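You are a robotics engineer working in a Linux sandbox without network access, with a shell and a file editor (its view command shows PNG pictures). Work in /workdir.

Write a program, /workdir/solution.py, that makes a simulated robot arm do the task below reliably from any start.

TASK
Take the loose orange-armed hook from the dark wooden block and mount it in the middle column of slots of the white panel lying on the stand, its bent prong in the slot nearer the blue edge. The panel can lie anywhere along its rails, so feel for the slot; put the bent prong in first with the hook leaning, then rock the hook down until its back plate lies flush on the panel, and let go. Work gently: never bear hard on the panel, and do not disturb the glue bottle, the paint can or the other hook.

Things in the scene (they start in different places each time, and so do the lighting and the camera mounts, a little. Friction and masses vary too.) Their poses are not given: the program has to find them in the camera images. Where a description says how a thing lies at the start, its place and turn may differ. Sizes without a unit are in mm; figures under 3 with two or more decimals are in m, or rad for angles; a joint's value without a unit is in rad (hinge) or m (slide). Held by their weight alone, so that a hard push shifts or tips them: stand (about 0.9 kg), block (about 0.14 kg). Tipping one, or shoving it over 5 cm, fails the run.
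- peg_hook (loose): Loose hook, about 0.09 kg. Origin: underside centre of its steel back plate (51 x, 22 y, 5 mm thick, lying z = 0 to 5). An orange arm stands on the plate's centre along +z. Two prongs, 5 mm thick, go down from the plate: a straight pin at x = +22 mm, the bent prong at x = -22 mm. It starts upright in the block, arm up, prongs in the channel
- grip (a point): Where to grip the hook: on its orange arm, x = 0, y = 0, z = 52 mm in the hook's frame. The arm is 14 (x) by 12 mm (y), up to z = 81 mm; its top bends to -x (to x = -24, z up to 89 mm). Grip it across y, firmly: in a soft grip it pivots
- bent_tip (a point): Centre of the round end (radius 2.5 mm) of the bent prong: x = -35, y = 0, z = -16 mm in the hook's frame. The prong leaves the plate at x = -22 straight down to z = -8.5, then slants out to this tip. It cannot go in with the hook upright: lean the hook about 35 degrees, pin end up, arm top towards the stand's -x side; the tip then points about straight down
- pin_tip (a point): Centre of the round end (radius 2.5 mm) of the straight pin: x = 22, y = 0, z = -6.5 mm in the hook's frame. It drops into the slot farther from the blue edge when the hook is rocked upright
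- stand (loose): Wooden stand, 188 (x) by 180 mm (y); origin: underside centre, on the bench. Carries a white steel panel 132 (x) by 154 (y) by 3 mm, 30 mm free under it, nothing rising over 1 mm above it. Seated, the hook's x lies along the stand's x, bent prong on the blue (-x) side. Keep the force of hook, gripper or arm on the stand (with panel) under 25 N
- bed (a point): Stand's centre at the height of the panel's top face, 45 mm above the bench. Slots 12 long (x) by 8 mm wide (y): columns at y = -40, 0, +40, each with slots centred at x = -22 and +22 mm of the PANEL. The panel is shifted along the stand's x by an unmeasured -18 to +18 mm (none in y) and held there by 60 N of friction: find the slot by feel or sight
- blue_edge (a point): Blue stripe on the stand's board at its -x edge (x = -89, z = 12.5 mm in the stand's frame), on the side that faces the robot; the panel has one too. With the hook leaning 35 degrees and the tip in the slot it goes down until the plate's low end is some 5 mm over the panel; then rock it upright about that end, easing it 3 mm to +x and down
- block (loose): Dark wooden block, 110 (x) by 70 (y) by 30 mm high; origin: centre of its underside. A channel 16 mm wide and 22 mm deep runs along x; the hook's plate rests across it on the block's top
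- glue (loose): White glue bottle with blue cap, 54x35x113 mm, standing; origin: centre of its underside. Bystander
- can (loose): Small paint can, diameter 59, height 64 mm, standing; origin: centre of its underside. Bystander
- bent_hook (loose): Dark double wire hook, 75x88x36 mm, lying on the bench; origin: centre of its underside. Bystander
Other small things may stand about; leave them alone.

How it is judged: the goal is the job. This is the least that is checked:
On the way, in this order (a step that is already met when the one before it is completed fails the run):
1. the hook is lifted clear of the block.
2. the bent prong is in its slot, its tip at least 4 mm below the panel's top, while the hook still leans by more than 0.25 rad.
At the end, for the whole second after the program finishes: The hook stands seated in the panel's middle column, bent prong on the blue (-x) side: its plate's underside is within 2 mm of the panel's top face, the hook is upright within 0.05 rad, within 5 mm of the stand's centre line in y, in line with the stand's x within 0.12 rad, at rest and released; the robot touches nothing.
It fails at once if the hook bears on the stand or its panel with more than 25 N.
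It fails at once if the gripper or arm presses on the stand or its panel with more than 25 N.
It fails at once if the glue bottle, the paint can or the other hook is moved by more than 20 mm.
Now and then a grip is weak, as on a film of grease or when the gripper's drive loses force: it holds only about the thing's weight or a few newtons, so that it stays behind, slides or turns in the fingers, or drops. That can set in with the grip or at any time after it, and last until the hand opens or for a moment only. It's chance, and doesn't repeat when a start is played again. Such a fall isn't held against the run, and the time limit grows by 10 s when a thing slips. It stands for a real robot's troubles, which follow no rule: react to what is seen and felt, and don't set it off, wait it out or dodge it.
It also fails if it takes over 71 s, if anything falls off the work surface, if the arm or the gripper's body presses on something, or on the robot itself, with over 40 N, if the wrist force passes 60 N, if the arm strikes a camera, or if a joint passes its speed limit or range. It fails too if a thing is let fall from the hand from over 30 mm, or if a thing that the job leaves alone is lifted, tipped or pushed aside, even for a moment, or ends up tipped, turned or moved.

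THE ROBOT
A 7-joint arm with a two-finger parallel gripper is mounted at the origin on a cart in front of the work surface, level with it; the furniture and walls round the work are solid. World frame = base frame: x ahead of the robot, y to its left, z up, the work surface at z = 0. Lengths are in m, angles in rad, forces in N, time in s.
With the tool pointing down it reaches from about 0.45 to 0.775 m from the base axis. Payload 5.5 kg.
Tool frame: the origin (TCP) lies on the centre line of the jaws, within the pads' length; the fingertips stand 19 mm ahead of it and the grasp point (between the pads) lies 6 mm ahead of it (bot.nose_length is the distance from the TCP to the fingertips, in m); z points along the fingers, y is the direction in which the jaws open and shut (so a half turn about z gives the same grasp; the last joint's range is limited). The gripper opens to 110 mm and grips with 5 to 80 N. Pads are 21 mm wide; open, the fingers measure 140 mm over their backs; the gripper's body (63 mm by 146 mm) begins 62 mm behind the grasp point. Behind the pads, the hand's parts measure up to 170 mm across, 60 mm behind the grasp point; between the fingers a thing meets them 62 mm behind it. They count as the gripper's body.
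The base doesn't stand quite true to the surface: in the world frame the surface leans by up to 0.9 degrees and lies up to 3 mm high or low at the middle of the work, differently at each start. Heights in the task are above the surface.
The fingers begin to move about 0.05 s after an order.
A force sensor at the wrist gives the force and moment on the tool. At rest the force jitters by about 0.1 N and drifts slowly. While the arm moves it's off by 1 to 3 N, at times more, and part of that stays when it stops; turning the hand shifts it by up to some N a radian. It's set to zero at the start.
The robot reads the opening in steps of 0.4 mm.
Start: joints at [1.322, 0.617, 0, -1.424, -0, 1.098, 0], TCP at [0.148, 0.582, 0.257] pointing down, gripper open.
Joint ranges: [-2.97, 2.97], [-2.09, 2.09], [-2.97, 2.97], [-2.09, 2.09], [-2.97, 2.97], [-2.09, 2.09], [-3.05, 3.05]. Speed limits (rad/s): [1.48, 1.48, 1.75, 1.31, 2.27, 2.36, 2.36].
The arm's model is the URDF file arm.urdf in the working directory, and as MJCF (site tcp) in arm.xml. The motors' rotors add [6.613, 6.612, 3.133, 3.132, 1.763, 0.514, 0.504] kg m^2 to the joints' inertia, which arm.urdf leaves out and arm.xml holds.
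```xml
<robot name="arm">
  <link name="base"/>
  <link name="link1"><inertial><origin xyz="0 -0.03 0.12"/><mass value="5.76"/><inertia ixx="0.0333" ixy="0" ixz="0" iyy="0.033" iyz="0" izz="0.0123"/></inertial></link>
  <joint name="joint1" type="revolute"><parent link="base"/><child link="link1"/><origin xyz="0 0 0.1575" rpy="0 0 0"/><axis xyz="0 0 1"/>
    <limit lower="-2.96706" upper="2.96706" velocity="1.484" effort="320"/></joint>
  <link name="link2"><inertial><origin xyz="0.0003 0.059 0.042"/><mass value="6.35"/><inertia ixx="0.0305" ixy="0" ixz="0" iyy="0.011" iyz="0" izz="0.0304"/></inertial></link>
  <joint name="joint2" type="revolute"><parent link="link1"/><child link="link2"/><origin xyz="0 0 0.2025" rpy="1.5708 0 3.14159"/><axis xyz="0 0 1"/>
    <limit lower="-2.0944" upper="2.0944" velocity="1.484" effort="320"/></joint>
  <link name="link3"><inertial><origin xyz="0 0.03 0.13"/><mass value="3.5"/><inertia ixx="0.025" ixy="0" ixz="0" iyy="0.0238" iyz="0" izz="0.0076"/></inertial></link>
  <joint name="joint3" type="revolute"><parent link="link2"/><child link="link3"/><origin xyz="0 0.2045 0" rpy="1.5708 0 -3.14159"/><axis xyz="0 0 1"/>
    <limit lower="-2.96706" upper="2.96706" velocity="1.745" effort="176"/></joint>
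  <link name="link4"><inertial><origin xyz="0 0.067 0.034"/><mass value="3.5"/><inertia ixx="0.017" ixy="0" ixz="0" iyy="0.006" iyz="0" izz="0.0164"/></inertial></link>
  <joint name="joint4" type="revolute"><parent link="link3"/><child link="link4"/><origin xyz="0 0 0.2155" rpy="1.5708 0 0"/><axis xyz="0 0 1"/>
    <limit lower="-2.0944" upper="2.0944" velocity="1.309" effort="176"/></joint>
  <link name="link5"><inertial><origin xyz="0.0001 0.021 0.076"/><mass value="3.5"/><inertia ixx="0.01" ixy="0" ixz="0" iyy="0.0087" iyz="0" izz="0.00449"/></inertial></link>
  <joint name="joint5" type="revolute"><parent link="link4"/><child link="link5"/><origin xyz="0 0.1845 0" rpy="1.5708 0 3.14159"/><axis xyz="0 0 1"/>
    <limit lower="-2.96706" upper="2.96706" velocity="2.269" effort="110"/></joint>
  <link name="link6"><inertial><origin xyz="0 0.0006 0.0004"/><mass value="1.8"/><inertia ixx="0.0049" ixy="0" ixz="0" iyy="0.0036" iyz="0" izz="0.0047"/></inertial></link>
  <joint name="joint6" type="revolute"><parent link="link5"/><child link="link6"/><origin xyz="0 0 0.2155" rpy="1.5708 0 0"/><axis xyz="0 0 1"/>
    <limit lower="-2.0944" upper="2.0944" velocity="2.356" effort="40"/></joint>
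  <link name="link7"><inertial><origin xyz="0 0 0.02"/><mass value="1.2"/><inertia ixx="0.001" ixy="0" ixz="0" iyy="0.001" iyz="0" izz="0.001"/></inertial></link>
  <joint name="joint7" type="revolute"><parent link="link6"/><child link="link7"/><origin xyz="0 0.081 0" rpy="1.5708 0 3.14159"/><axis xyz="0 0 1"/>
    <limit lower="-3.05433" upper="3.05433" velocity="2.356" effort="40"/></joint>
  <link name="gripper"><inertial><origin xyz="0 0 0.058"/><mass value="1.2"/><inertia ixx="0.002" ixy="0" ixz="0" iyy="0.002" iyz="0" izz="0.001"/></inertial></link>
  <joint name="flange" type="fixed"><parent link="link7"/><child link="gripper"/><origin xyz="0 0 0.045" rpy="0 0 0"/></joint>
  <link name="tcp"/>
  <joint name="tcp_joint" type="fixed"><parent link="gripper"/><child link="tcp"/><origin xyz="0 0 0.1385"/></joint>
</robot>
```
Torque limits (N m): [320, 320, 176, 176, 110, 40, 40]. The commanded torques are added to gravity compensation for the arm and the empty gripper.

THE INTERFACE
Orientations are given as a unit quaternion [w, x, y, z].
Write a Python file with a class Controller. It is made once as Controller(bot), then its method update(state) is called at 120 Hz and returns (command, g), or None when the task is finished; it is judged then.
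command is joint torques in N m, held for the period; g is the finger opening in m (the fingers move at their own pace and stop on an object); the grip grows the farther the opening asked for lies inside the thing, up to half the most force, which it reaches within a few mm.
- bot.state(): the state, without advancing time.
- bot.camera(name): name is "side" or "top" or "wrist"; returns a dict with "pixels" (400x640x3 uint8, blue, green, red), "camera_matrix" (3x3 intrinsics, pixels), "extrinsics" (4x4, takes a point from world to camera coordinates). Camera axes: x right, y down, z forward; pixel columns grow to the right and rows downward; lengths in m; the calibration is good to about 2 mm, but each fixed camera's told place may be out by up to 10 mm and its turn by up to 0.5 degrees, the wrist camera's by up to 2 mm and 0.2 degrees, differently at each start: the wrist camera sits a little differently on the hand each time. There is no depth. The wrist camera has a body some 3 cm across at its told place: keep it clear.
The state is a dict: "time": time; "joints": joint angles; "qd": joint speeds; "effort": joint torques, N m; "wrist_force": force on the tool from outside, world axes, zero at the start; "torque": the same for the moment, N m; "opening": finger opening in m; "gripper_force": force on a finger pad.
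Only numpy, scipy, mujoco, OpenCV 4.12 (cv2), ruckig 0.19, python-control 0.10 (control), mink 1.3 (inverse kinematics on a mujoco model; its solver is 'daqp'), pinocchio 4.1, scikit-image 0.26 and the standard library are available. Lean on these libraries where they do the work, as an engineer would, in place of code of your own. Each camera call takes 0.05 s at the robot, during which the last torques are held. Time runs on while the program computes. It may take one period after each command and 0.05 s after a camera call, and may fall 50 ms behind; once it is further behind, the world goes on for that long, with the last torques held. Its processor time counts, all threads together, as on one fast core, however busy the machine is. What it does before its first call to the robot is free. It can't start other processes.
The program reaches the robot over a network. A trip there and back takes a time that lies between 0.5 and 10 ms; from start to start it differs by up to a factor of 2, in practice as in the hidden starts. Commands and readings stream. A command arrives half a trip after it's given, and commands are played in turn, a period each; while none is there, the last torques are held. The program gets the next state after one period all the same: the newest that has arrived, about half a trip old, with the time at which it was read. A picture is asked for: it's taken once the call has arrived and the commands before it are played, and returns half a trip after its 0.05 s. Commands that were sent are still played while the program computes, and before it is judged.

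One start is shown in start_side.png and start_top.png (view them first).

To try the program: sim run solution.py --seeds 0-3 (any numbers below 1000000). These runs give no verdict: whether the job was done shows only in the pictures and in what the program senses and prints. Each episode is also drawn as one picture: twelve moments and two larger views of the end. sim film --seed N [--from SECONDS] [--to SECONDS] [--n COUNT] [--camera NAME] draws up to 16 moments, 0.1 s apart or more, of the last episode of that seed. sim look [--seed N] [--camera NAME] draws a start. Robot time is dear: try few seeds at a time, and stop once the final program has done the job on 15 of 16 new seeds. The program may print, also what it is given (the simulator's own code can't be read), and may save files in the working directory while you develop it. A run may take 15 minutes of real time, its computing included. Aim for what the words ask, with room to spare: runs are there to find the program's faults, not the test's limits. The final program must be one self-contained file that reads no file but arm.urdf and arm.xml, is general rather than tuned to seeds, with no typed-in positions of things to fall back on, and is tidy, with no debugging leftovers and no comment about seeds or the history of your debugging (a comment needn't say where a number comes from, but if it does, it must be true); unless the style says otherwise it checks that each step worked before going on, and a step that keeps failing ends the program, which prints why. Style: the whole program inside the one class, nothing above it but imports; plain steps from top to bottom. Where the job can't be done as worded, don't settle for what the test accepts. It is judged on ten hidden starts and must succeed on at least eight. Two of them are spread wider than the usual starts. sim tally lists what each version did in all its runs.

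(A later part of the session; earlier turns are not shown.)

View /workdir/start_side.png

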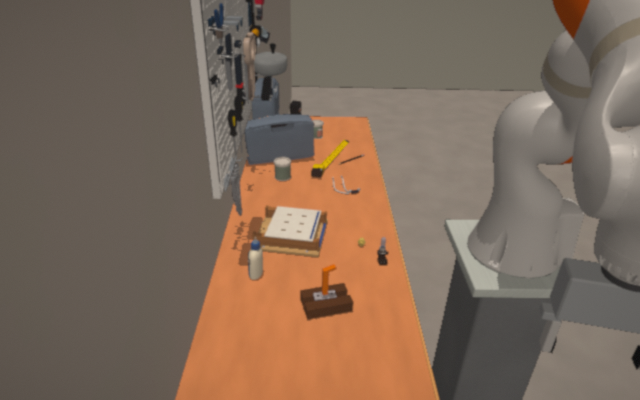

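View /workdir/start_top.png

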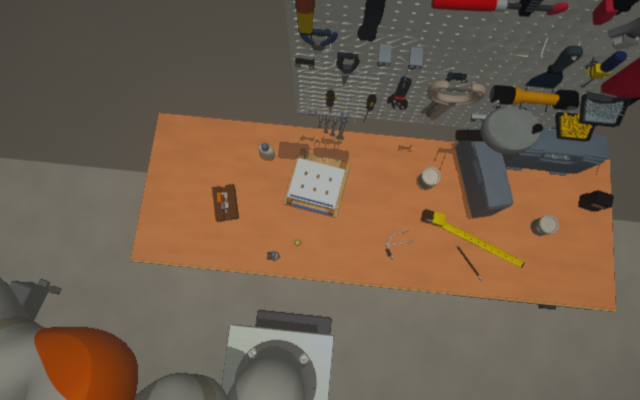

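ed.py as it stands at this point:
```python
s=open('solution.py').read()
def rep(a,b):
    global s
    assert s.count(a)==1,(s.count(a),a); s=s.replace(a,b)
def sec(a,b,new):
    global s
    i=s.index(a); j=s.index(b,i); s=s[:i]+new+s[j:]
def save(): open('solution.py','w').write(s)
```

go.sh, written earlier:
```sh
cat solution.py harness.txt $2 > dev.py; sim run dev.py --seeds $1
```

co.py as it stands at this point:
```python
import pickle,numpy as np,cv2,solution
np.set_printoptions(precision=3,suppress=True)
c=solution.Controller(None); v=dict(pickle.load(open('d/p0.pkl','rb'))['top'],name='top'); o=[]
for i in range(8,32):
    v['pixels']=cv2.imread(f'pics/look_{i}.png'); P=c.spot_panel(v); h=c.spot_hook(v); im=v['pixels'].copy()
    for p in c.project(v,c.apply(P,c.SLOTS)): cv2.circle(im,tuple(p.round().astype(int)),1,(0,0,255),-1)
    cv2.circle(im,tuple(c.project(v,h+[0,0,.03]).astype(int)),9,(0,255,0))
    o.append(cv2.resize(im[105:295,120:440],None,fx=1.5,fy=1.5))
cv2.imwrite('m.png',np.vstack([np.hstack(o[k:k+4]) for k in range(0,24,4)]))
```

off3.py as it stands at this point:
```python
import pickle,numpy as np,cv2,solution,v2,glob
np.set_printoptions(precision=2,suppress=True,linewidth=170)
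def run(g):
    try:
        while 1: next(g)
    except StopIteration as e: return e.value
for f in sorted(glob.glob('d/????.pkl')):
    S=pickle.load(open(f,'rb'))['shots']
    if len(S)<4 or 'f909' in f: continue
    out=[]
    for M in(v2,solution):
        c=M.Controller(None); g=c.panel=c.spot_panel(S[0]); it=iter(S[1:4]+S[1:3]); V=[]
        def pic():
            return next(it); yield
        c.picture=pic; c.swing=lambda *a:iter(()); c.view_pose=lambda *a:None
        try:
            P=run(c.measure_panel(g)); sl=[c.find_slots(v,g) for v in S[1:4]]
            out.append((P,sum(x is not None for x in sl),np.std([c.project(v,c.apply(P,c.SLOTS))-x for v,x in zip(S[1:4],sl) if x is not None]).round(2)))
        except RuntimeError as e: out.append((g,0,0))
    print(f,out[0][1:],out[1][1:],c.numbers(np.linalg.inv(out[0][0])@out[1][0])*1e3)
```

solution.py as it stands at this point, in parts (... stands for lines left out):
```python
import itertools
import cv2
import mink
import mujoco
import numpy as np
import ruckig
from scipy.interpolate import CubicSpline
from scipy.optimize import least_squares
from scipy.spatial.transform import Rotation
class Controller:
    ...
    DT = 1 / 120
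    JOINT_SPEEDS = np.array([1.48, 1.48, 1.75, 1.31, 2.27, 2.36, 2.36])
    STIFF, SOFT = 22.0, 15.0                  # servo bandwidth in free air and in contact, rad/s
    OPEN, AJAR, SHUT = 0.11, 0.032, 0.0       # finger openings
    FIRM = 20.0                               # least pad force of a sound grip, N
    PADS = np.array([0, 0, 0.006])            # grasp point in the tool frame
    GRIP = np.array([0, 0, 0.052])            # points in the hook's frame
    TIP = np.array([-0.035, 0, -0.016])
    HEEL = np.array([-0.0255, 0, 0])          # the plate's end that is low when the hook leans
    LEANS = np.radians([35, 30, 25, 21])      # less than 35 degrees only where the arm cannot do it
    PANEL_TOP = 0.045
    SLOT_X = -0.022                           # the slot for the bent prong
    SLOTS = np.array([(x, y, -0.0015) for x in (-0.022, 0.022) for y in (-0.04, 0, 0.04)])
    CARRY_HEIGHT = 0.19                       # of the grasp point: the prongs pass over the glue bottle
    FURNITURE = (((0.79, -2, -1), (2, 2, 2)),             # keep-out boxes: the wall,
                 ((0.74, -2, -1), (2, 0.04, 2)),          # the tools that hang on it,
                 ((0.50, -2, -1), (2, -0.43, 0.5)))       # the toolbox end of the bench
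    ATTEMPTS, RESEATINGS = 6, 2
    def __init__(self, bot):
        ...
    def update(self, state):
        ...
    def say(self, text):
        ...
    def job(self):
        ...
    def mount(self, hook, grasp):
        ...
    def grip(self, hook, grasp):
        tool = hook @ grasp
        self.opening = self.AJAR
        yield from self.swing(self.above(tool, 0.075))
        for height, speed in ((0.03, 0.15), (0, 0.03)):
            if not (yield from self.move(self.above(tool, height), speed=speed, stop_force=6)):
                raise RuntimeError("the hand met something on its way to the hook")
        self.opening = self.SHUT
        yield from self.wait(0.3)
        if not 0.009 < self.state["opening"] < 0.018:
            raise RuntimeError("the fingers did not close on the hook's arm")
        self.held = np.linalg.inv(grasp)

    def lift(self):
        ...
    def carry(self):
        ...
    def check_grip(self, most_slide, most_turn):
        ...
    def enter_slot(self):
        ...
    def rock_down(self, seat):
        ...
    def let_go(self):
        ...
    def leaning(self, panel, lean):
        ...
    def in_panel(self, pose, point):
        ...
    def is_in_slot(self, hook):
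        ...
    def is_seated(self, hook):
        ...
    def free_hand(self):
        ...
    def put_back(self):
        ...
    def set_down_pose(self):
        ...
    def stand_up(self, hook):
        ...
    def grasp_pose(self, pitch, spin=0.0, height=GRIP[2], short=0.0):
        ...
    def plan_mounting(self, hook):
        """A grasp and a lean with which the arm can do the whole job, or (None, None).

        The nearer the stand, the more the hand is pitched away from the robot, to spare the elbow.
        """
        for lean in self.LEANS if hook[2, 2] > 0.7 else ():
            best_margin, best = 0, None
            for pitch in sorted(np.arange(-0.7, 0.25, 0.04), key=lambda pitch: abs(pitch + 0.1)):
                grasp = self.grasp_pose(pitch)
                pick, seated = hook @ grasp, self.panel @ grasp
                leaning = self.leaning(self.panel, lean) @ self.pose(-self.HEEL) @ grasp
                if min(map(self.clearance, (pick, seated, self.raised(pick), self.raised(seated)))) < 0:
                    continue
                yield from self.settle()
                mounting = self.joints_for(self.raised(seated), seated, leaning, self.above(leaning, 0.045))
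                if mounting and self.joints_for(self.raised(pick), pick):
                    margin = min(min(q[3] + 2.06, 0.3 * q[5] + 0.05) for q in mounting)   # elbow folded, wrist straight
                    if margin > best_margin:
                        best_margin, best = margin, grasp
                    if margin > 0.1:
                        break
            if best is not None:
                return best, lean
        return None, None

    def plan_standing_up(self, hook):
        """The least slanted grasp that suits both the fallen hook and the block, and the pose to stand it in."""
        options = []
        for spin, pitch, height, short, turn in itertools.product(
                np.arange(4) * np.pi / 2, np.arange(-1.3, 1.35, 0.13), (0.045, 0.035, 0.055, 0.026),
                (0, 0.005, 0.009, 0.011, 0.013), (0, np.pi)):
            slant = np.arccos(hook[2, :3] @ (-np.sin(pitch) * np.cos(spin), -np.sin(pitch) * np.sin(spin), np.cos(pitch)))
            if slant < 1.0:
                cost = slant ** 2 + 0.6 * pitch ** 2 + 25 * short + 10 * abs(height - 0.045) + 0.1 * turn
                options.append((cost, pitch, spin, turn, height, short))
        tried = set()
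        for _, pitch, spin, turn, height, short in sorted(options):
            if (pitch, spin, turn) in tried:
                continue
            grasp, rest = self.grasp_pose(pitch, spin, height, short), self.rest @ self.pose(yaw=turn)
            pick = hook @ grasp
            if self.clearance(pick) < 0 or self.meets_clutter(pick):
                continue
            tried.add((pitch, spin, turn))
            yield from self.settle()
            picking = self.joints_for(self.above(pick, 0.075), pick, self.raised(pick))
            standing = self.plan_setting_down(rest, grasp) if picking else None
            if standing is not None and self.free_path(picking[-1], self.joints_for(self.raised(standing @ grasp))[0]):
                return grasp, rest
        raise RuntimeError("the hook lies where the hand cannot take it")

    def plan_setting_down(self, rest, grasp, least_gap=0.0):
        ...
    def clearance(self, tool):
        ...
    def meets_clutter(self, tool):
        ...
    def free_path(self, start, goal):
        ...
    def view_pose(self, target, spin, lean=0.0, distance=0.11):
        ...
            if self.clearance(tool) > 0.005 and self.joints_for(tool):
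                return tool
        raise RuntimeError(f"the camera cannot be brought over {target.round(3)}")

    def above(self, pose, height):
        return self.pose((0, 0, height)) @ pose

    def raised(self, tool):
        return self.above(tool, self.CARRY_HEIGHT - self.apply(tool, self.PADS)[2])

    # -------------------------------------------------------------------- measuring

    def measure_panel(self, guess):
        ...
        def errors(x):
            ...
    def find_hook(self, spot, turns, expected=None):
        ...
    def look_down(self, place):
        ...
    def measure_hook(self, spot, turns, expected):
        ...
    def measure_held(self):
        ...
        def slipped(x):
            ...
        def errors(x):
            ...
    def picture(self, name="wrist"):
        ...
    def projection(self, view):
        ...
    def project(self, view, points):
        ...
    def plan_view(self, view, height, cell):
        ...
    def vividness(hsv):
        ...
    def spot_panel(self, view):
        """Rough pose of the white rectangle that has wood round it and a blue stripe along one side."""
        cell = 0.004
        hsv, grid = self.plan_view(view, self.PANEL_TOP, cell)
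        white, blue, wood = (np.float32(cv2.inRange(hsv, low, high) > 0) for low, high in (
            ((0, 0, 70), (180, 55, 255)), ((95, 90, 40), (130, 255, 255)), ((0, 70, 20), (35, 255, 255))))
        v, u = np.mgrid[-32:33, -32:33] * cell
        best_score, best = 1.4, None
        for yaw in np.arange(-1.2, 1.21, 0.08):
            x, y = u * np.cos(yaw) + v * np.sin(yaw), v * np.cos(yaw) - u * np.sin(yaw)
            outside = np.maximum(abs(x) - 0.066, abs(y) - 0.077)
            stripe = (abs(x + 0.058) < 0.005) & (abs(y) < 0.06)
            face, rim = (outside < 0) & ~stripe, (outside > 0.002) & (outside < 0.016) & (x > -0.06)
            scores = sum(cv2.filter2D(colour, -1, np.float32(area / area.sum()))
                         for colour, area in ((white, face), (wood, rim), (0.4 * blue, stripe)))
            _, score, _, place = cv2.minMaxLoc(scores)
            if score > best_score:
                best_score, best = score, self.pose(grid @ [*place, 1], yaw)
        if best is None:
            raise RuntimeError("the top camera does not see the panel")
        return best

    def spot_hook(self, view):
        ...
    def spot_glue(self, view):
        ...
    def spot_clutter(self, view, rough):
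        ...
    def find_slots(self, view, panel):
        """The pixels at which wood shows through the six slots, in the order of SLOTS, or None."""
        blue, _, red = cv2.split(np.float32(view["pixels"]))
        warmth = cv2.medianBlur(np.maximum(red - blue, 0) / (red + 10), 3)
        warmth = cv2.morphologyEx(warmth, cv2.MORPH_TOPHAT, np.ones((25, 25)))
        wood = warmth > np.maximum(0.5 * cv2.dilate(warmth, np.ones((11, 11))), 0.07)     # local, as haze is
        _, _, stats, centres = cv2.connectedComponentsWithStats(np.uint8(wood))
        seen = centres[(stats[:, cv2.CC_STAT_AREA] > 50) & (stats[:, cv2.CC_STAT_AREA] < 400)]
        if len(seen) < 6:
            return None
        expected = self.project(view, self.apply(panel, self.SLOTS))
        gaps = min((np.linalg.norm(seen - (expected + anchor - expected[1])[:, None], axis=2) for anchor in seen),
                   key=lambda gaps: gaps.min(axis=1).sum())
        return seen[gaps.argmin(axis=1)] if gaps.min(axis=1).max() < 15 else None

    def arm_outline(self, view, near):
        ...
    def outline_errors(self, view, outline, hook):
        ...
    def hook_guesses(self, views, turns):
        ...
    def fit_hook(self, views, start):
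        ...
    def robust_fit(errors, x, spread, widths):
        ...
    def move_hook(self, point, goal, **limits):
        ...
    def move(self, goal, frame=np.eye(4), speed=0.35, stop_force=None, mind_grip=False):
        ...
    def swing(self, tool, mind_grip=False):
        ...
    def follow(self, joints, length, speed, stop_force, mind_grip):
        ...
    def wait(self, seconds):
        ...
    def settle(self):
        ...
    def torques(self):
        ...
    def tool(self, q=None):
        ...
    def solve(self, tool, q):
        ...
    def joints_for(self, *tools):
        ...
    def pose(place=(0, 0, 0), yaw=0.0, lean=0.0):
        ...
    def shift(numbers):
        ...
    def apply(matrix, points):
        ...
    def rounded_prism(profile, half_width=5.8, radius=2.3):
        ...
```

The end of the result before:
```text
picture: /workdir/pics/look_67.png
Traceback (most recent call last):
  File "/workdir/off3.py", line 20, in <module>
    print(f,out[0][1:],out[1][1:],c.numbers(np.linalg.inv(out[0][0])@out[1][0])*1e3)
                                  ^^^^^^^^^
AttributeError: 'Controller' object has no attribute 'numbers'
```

```bash
cd /workdir; sed -i 's/c.numbers(np.linalg.inv(out\[0\]\[0\])@out\[1\]\[0\])/(np.linalg.inv(out[0][0])@out[1][0])[[0,1,2,1],[3,3,3,0]]/' off3.py; python off3.py | sed 's/np.float64//g'
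cat > co.py <<'E'
import pickle,numpy as np,cv2,solution
c=solution.Controller(None); v=dict(pickle.load(open('d/p0.pkl','rb'))['top'],name='top'); o=[]
for i in range(32,68):
    v['pixels']=cv2.imread(f'pics/look_{i}.png'); P=c.spot_panel(v); h=c.spot_hook(v); im=v['pixels'].copy()
    for p in c.project(v,c.apply(P,c.SLOTS)): cv2.circle(im,tuple(p.round().astype(int)),1,(0,0,255),-1)
    if h is not None: cv2.circle(im,tuple(c.project(v,h+[0,0,.03]).astype(int)),9,(0,255,0))
    else: print(i,'none')
    o.append(im[105:295,120:440])
cv2.imwrite('m.png',np.vstack([np.hstack(o[k:k+6]) for k in range(0,36,6)]))
E
python co.py
```

View /workdir/m.png

```text
d/1e4f.pkl (3, (0.08)) (3, (0.09)) [ 0.01 -0.03 -0.21 -0.27]
d/277b.pkl (3, (0.11)) (3, (0.12)) [ 0.02  0.01 -0.11  0.09]
d/2791.pkl (3, (0.05)) (3, (0.06)) [-0.01  0.01  0.12 -0.25]
d/3295.pkl (3, (0.07)) (3, (0.09)) [-0.01  0.    0.04 -0.09]
d/3718.pkl (3, (0.1)) (3, (0.12)) [ 0.   -0.04 -0.02 -0.72]
d/3e75.pkl (3, (0.07)) (3, (0.07)) [ 0.06  0.01 -0.23  0.62]
d/403a.pkl (3, (0.07)) (3, (0.08)) [-0.04 -0.05  0.01 -0.52]
d/43d3.pkl (3, (0.05)) (3, (0.05)) [ 0.04  0.02 -0.03  0.23]
d/47f8.pkl (3, (0.09)) (3, (0.1)) [ 0.02  0.05 -0.11  0.56]
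d/53fd.pkl (0, 0) (3, (0.07)) [ 4.34  5.36 -2.81 24.97]
d/7a5d.pkl (3, (0.08)) (3, (0.08)) [-0.02  0.01  0.04  0.28]
d/8341.pkl (3, (0.09)) (3, (0.11)) [-0.02  0.    0.13  0.93]
d/8b63.pkl (3, (0.08)) (3, (0.08)) [-0.02 -0.02  0.13 -0.52]
d/9e3d.pkl (3, (0.12)) (3, (0.13)) [ 0.08 -0.06 -0.04 -1.36]
d/b5cf.pkl (3, (0.06)) (3, (0.07)) [-0.02  0.    0.04 -0.11]
d/bf57.pkl (3, (0.07)) (3, (0.06)) [-0.07 -0.01  0.25  0.42]
d/db62.pkl (3, (0.07)) (3, (0.08)) [-0.01  0.01  0.09  0.41]
```

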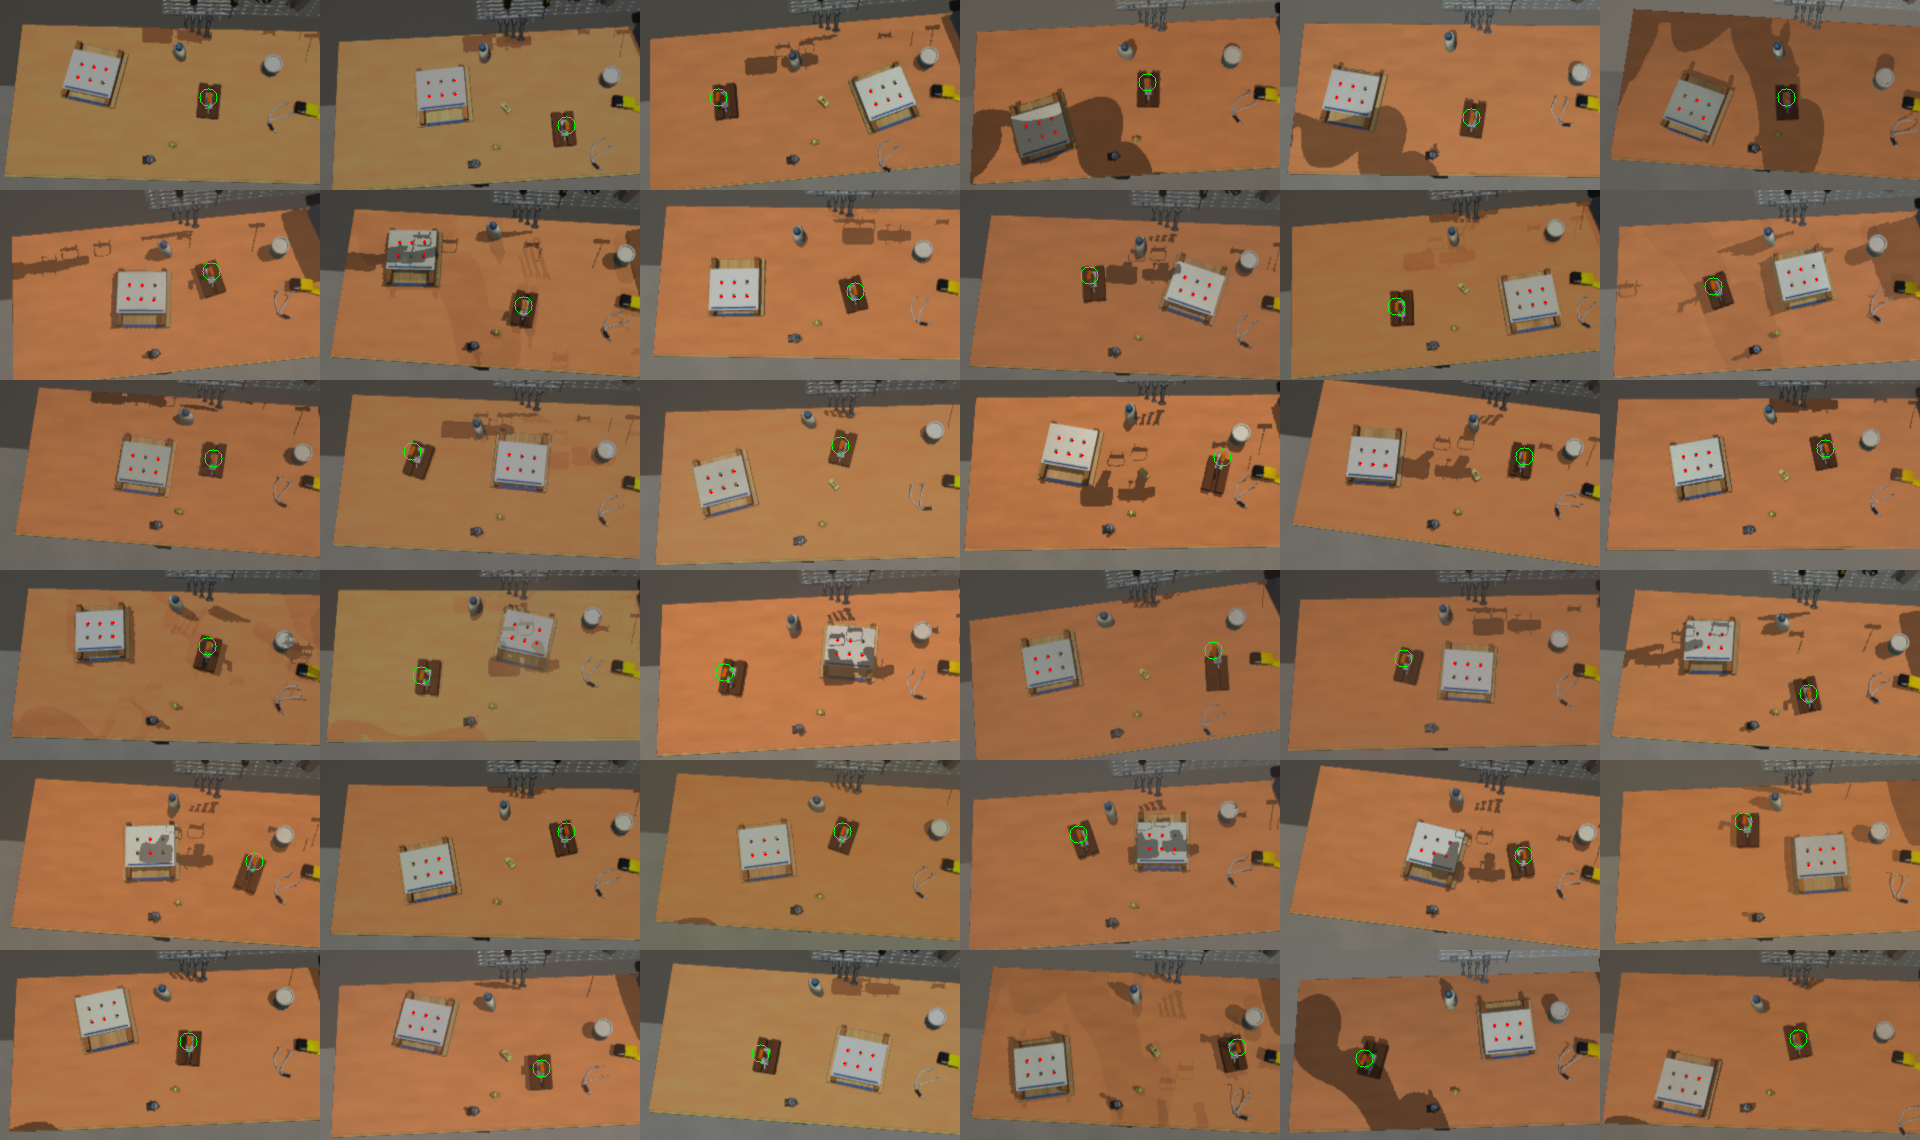

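```bash
cd /workdir; python - <<'E'
from ed import *
rep("((0, 0, 70), (180, 55, 255))","((0, 0, 50), (180, 55, 255))")
rep("0.07)     # local, as haze is\n","0.07)\n")
rep('''in the order of SLOTS, or None."""''','''in the order of SLOTS, or None.

        Each slot is judged against its own surroundings, as haze on the lens can pale some of them.
        """''')
save()
E
cp m.png m0.png; python co.py; python -c "
import cv2;a,b=cv2.imread('m.png'),cv2.imread('m0.png');d=(a!=b).any(2).reshape(6,190,6,320).sum((1,3));print(d.ravel())"
sim run solution.py --seeds 108-115 | grep -v drawn | sed 's/(forces smoothed.*limit)//'
```

```text
[0 0 0 0 0 0 0 0 0 0 0 0 0 0 0 0 0 0 0 0 0 0 0 0 0 0 0 0 0 0 0 0 0 0 0 0]
seed 108: ran (31.2 s, 0.77 s of it while the program computed)
  peaks : {'wrist_N': 5.35, 'joint_speed': 0.65}
  printed:
     11.9 s  the arm's reach allows a lean of only 21 degrees
     29.8 s  the hook is seated at x 0.8, y 0.0, z 0.3 mm from the panel's centre
seed 109: ran (30.55 s, 0.59 s of it while the program computed)
  peaks : {'wrist_N': 4.35, 'joint_speed': 0.65}
  printed:
     29.1 s  the hook is seated at x 0.1, y 0.2, z 0.7 mm from the panel's centre
seed 110: ran (31.32 s, 0.57 s of it while the program computed)
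  peaks : {'wrist_N': 4.29, 'joint_speed': 0.65}
  printed:
     29.9 s  the hook is seated at x 0.6, y 0.2, z 0.3 mm from the panel's centre
seed 111: ran (32.31 s, 0.31 s of it while the program computed)
  peaks : {'wrist_N': 5.09, 'joint_speed': 0.65}
  printed:
     11.8 s  the arm's reach allows a lean of only 25 degrees
     30.9 s  the hook is seated at x 0.6, y -0.1, z 0.5 mm from the panel's centre
seed 112: ran (30.4 s, 0.63 s of it while the program computed)
  peaks : {'wrist_N': 3.47, 'joint_speed': 0.65}
  printed:
     28.9 s  the hook is seated at x 0.3, y -0.0, z -0.1 mm from the panel's centre
seed 113: ran (30.51 s, 0.57 s of it while the program computed)
  peaks : {'wrist_N': 4.31, 'joint_speed': 0.65}
  printed:
     29.1 s  the hook is seated at x 0.5, y -0.1, z 0.2 mm from the panel's centre
seed 114: ran (30.6 s, 0.56 s of it while the program computed)
  peaks : {'wrist_N': 4.05, 'joint_speed': 0.65}
  printed:
     29.2 s  the hook is seated at x 0.9, y 0.2, z 0.2 mm from the panel's centre
seed 115: ran (32.82 s, 0.68 s of it while the program computed)
  peaks : {'wrist_N': 4.19, 'joint_speed': 0.65}
  printed:
     31.4 s  the hook is seated at x 0.4, y -0.1, z 0.3 mm from the panel's centre
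8 run
```

```bash
cd /workdir; sim run solution.py --seeds 203,205,214,215,221,224,233,235 | grep -v drawn | sed 's/(forces smoothed.*limit)//'
```

```text
seed 203: ran (41.82 s, 0.83 s of it while the program computed)
  peaks : {'wrist_N': 3.95, 'joint_speed': 0.65}
  printed:
     10.6 s  the arm's reach allows a lean of only 30 degrees
     14.2 s  the grip went weak
     21.6 s  the arm's reach allows a lean of only 30 degrees
     40.3 s  the hook is seated at x 0.6, y -0.1, z 0.4 mm from the panel's centre
seed 205: ran (29.71 s, 0.57 s of it while the program computed)
  peaks : {'wrist_N': 4.89, 'joint_speed': 0.65}
  printed:
     28.3 s  the hook is seated at x 0.4, y -0.0, z 0.1 mm from the panel's centre
seed 214: ran (33.33 s, 0.57 s of it while the program computed)
  peaks : {'wrist_N': 4.48, 'joint_speed': 0.65}
  printed:
     31.9 s  the hook is seated at x 0.9, y 0.7, z 0.1 mm from the panel's centre
seed 215: ran (30.28 s, 0.58 s of it while the program computed)
  peaks : {'wrist_N': 3.54, 'joint_speed': 0.65}
  printed:
     28.9 s  the hook is seated at x 0.6, y 0.1, z 0.1 mm from the panel's centre
seed 221: ran (63.05 s, 0.69 s of it while the program computed)
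  peaks : {'wrist_N': 12.51, 'joint_speed': 0.66}
  printed:
     11.3 s  the hand met something on its way to the hook
     12.4 s  searching for the hook
     20.1 s  the hand met something on its way to the hook
     21.2 s  searching for the hook
     28.9 s  the hand met something on its way to the hook
     30.0 s  searching for the hook
     37.7 s  the hand met something on its way to the hook
     38.8 s  searching for the hook
     46.4 s  the hand met something on its way to the hook
     47.5 s  searching for the hook
     55.1 s  the hand met something on its way to the hook
     56.2 s  searching for the hook
     61.8 s  giving up: the hook is not seated after 6 attempts
seed 224: ran (30.18 s, 0.55 s of it while the program computed)
  peaks : {'wrist_N': 3.42, 'joint_speed': 0.65}
  printed:
     28.8 s  the hook is seated at x 0.5, y 0.0, z 0.6 mm from the panel's centre
seed 233: ran (31.24 s, 0.63 s of it while the program computed)
  peaks : {'wrist_N': 3.61, 'joint_speed': 0.65}
  printed:
     29.8 s  the hook is seated at x 0.6, y -0.1, z 0.6 mm from the panel's centre
seed 235: ran (30.72 s, 0.38 s of it while the program computed)
  peaks : {'wrist_N': 5.15, 'joint_speed': 0.65}
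  printed:
     11.3 s  the arm's reach allows a lean of only 25 degrees
     29.3 s  the hook is seated at x 0.2, y -0.0, z 0.2 mm from the panel's centre
8 run
```

```bash
cd /workdir; cp $(ls -t pics/film_*_221.png | head -1) f.png; sim film --seed 221 --from 9.5 --to 11.4 --n 6 --camera wrist; cp $(ls -t pics/part* | head -1) m.png
```

View /workdir/m.png

View /workdir/f.png

```text
picture: /workdir/pics/part_2_221.png
```

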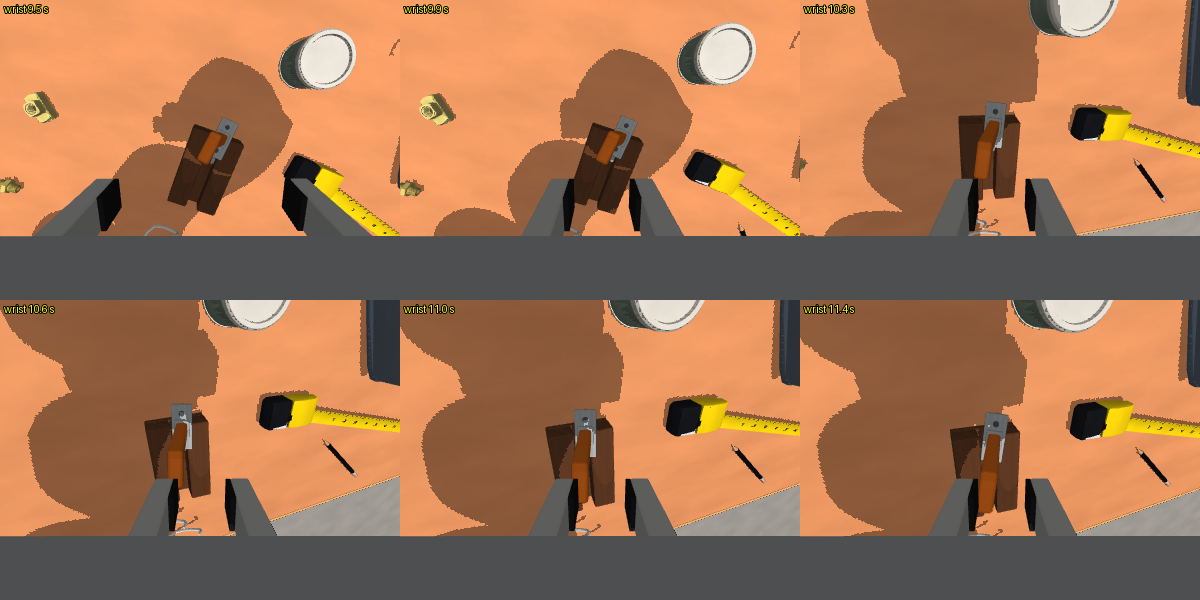

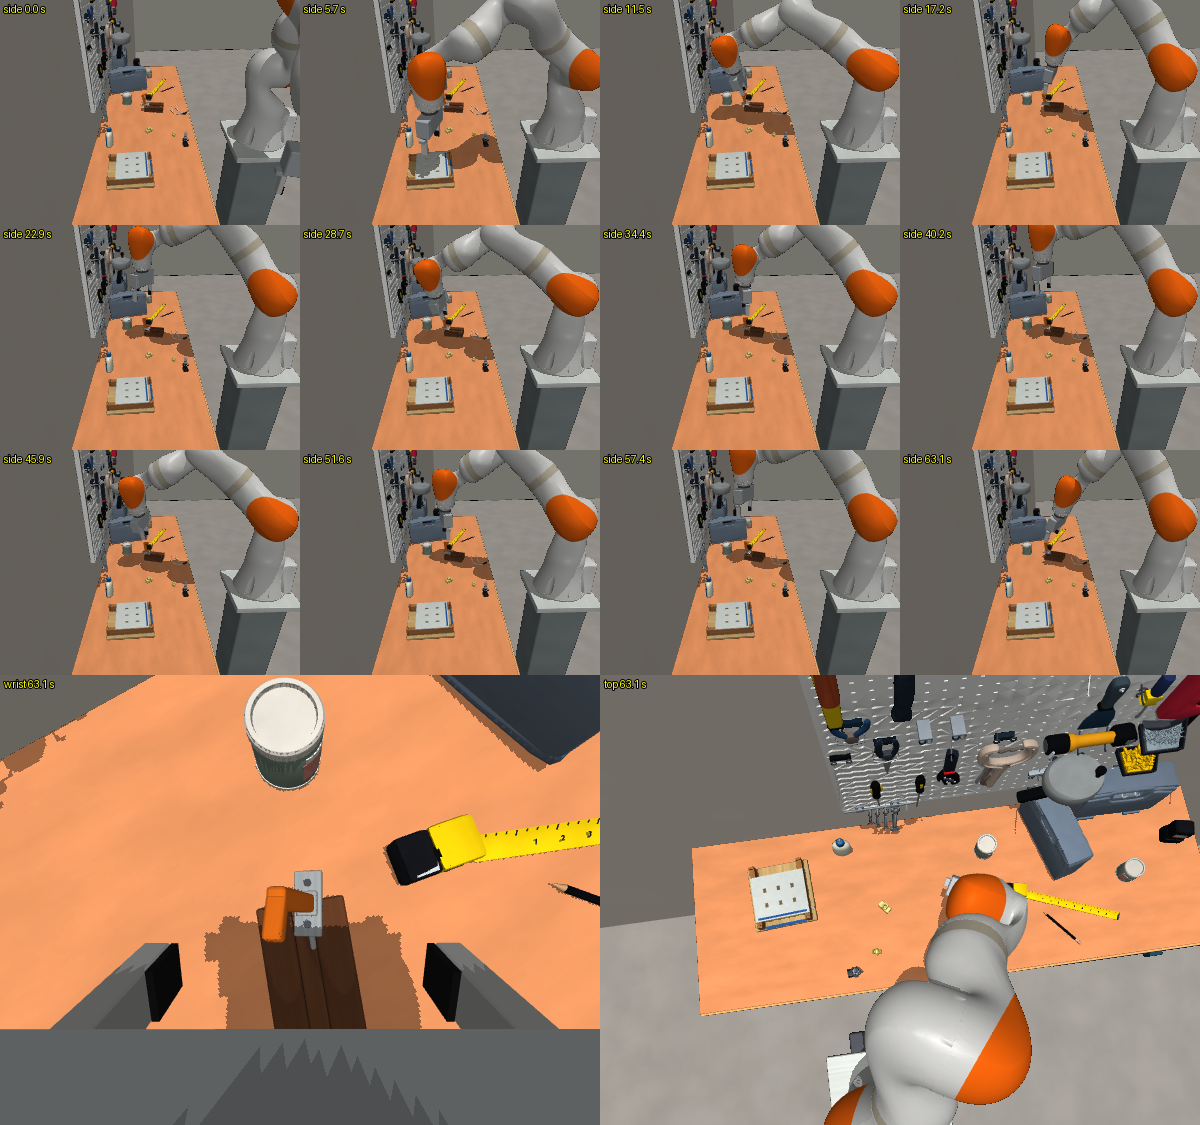

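```bash
cd /workdir; python - <<'E'
from ed import *
rep("self.swing(self.above(tool, 0.075))","self.swing(self.approach(tool, 0.075))")
rep("self.move(self.above(tool, height), speed=speed, stop_force=6)","self.move(self.approach(tool, height), speed=speed, stop_force=6)")
rep("self.joints_for(self.above(pick, 0.075), pick,","self.joints_for(self.approach(pick, 0.075), pick,")
rep("                if min(map(self.clearance, (pick, seated, self.raised(pick), self.raised(seated)))) < 0:",
"""                passed = (self.approach(pick, 0.075), pick, self.raised(pick), self.raised(seated), seated)
                if min(map(self.clearance, passed)) < 0:""")
rep("if mounting and self.joints_for(self.raised(pick), pick):","if mounting and self.joints_for(*passed[:3]):")
rep("    def raised(",'''    def approach(self, tool, distance):
        """The tool backed off upwards, but square to the jaws, so that a tilted hook passes between them."""
        jaws = tool[:3, 1]
        up = (0, 0, 1) - jaws[2] * jaws
        return self.pose(distance * up / np.linalg.norm(up)) @ tool

    def raised(''')
save()
E
sim run solution.py --seeds 221,106 | grep -v drawn | sed 's/(forces smoothed.*limit)//'; sh go.sh 13,19,11 drop.txt | grep -v drawn | cut -c1-125
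```

```text
seed 221: ran (31.09 s, 0.57 s of it while the program computed)
  peaks : {'wrist_N': 3.42, 'joint_speed': 0.65}
  printed:
     29.6 s  the hook is seated at x 0.8, y 0.1, z 0.2 mm from the panel's centre
seed 106: ran (31.92 s, 0.29 s of it while the program computed)
  peaks : {'wrist_N': 3.36, 'joint_speed': 0.65}
  printed:
     30.5 s  the hook is seated at x 0.7, y -0.2, z 0.7 mm from the panel's centre
2 run
seed 13: ran (66.47 s, 0.83 s of it while the program computed)
  peaks (forces smoothed over 0.04 s; joint_speed as a share of its limit): {'wrist_N': 4.2, 'joint_speed': 0.65}
  printed:
    tag 7a5d
     10.1 s    hook [598.1 247.6  30.9   0.3   0.3 -18. ] rel [-39.6 510.2 -14.1   0.2   0.1  -9.8] miss 0.18
     10.3 s    grasp [-0.18  0.   -0.98] [0. 1. 0.] panel [ 564.5 -263.1   43.7    0.1    0.3   -8.2] glue [ 0.71 -0.03  0.11
     16.1 s  TEST lay down on panel
     21.0 s  TEST drop
     21.2 s  the hook is out of the fingers
     21.8 s  searching for the hook
     27.4 s    hook [ 552.5 -302.3   56.2  -92.9   14.6  -12.4] rel [ -6.4 -40.5  12.5 -93.7   7.7  -6.4] miss 0.25
     27.5 s    grasp [ 0.    0.92 -0.39] [ 1. -0.  0.] panel [ 564.5 -263.1   43.7    0.1    0.3   -8.2] glue [ 0.71 -0.03  0
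     44.3 s    hook [598.8 249.1  30.8   0.3   0.3 -18.3] rel [-39.2 511.8 -14.2   0.2   0.1 -10.1] miss 0.17
     44.9 s    grasp [-0.18  0.   -0.98] [0. 1. 0.] panel [ 564.5 -263.1   43.7    0.1    0.3   -8.2] glue [ 0.71 -0.03  0.11
     65.0 s    hook [ 564.9 -263.4   44.1    0.     0.4   -8.1] rel [ 0.4 -0.3  0.4 -0.1  0.1  0.1] miss 0.17
     65.0 s  the hook is seated at x 0.4, y -0.3, z 0.4 mm from the panel's centre
seed 19: ran (60.6 s, 1.68 s of it while the program computed)
  peaks (forces smoothed over 0.04 s; joint_speed as a share of its limit): {'wrist_N': 3.19, 'joint_speed': 0.65}
  printed:
    tag b5cf
      9.2 s    hook [ 562.3 -196.7   29.8    0.3   -0.5   13. ] rel [  58.7 -389.5  -14.    -0.1    0.1   26.7] miss 0.20
      9.2 s    grasp [-0.1  0.  -1. ] [0. 1. 0.] panel [597.6 195.4  47.3   0.5  -0.5 -13.7] glue [0.71 0.02 0.11] lean 0.610
     14.3 s  TEST lay down on bench
     18.9 s  TEST drop
     19.1 s  the hook is out of the fingers
     19.7 s  searching for the hook
     25.2 s    hook [576.7 -10.7  11.6  93.1   0.1  -1.8] rel [  28.4 -205.5  -33.8   92.    11.6    8.3] miss 0.31
     25.2 s  the hook lies where the hand cannot take it
     26.4 s  searching for the hook
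     32.0 s    hook [576.9 -10.8  12.3  93.4  -1.2  -0.7] rel [  28.6 -205.6  -33.2   92.5   10.4    9.4] miss 0.31
     32.0 s  the hook lies where the hand cannot take it
     33.2 s  searching for the hook
     38.8 s    hook [576.9 -10.8  12.2  93.5  -0.9  -1.1] rel [  28.6 -205.6  -33.2   92.5   10.6    9. ] miss 0.27
     38.8 s  the hook lies where the hand cannot take it
     40.0 s  searching for the hook
     45.6 s    hook [576.9 -10.9  12.3  93.6  -0.9  -1.2] rel [  28.6 -205.7  -33.1   92.6   10.7    8.9] miss 0.26
     45.6 s  the hook lies where the hand cannot take it
     46.8 s  searching for the hook
     52.4 s    hook [577.  -10.9  12.4  93.7  -0.8  -1.4] rel [  28.7 -205.7  -33.1   92.7   10.8    8.7] miss 0.27
     52.4 s  the hook lies where the hand cannot take it
     53.5 s  searching for the hook
     59.2 s    hook [577.  -10.9  12.4  93.7  -0.9  -1.2] rel [  28.7 -205.7  -33.    92.7   10.7    8.9] miss 0.26
     59.2 s  giving up: the hook is not seated after 6 attempts
seed 11: ran (76.03 s, 0.57 s of it while the program computed)
  peaks (forces smoothed over 0.04 s; joint_speed as a share of its limit): {'wrist_N': 3.91, 'joint_speed': 0.66}
  printed:
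    tag 43d3
      9.0 s    hook [527.6  62.6  26.3  -0.4  -0.  -13.3] rel [-47.1 198.7 -15.4  -0.2   0.1 -26.1] miss 0.29
      9.2 s    grasp [-0.14  0.   -0.99] [0. 1. 0.] panel [ 617.4 -120.7   42.6   -0.2   -0.1   12.8] glue [0.67 0.04 0.11] l
     14.8 s  TEST lay down on panel
     19.0 s  TEST drop
     19.1 s  the hook is out of the fingers
     19.8 s  searching for the hook
     25.3 s    hook [ 601.9 -110.2   54.2  -92.1   21.3  -20.3] rel [-12.8  13.5  11.6 -89.7  31.8 -29.9] miss 0.29
     25.5 s    grasp [ 0.    0.96 -0.27] [-1.  0.  0.] panel [ 617.4 -120.7   42.6   -0.2   -0.1   12.8] glue [0.67 0.04 0.11
     30.2 s  the hook is out of the fingers
     31.5 s  searching for the hook
     37.3 s    hook [ 601.6 -110.    54.4  -92.3   21.6  -20.1] rel [-13.1  13.8  11.8 -89.9  32.  -29.7] miss 0.24
     37.5 s    grasp [ 0.    0.96 -0.27] [-1.  0.  0.] panel [ 617.4 -120.7   42.6   -0.2   -0.1   12.8] glue [0.67 0.04 0.11
     54.9 s    hook [527.6  63.7  26.5  -0.4  -0.4 -13.7] rel [-46.8 199.7 -15.2  -0.2  -0.3 -26.5] miss 0.28
     55.0 s    grasp [-0.14  0.   -0.99] [0. 1. 0.] panel [ 617.4 -120.7   42.6   -0.2   -0.1   12.8] glue [0.67 0.04 0.11] l
     74.6 s    hook [ 618.1 -120.7   42.5   -0.5   -0.3   12.6] rel [ 0.6 -0.2 -0.1 -0.3 -0.2 -0.1] miss 0.14
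     74.6 s  the hook is seated at x 0.6, y -0.2, z -0.1 mm from the panel's centre
3 run
```

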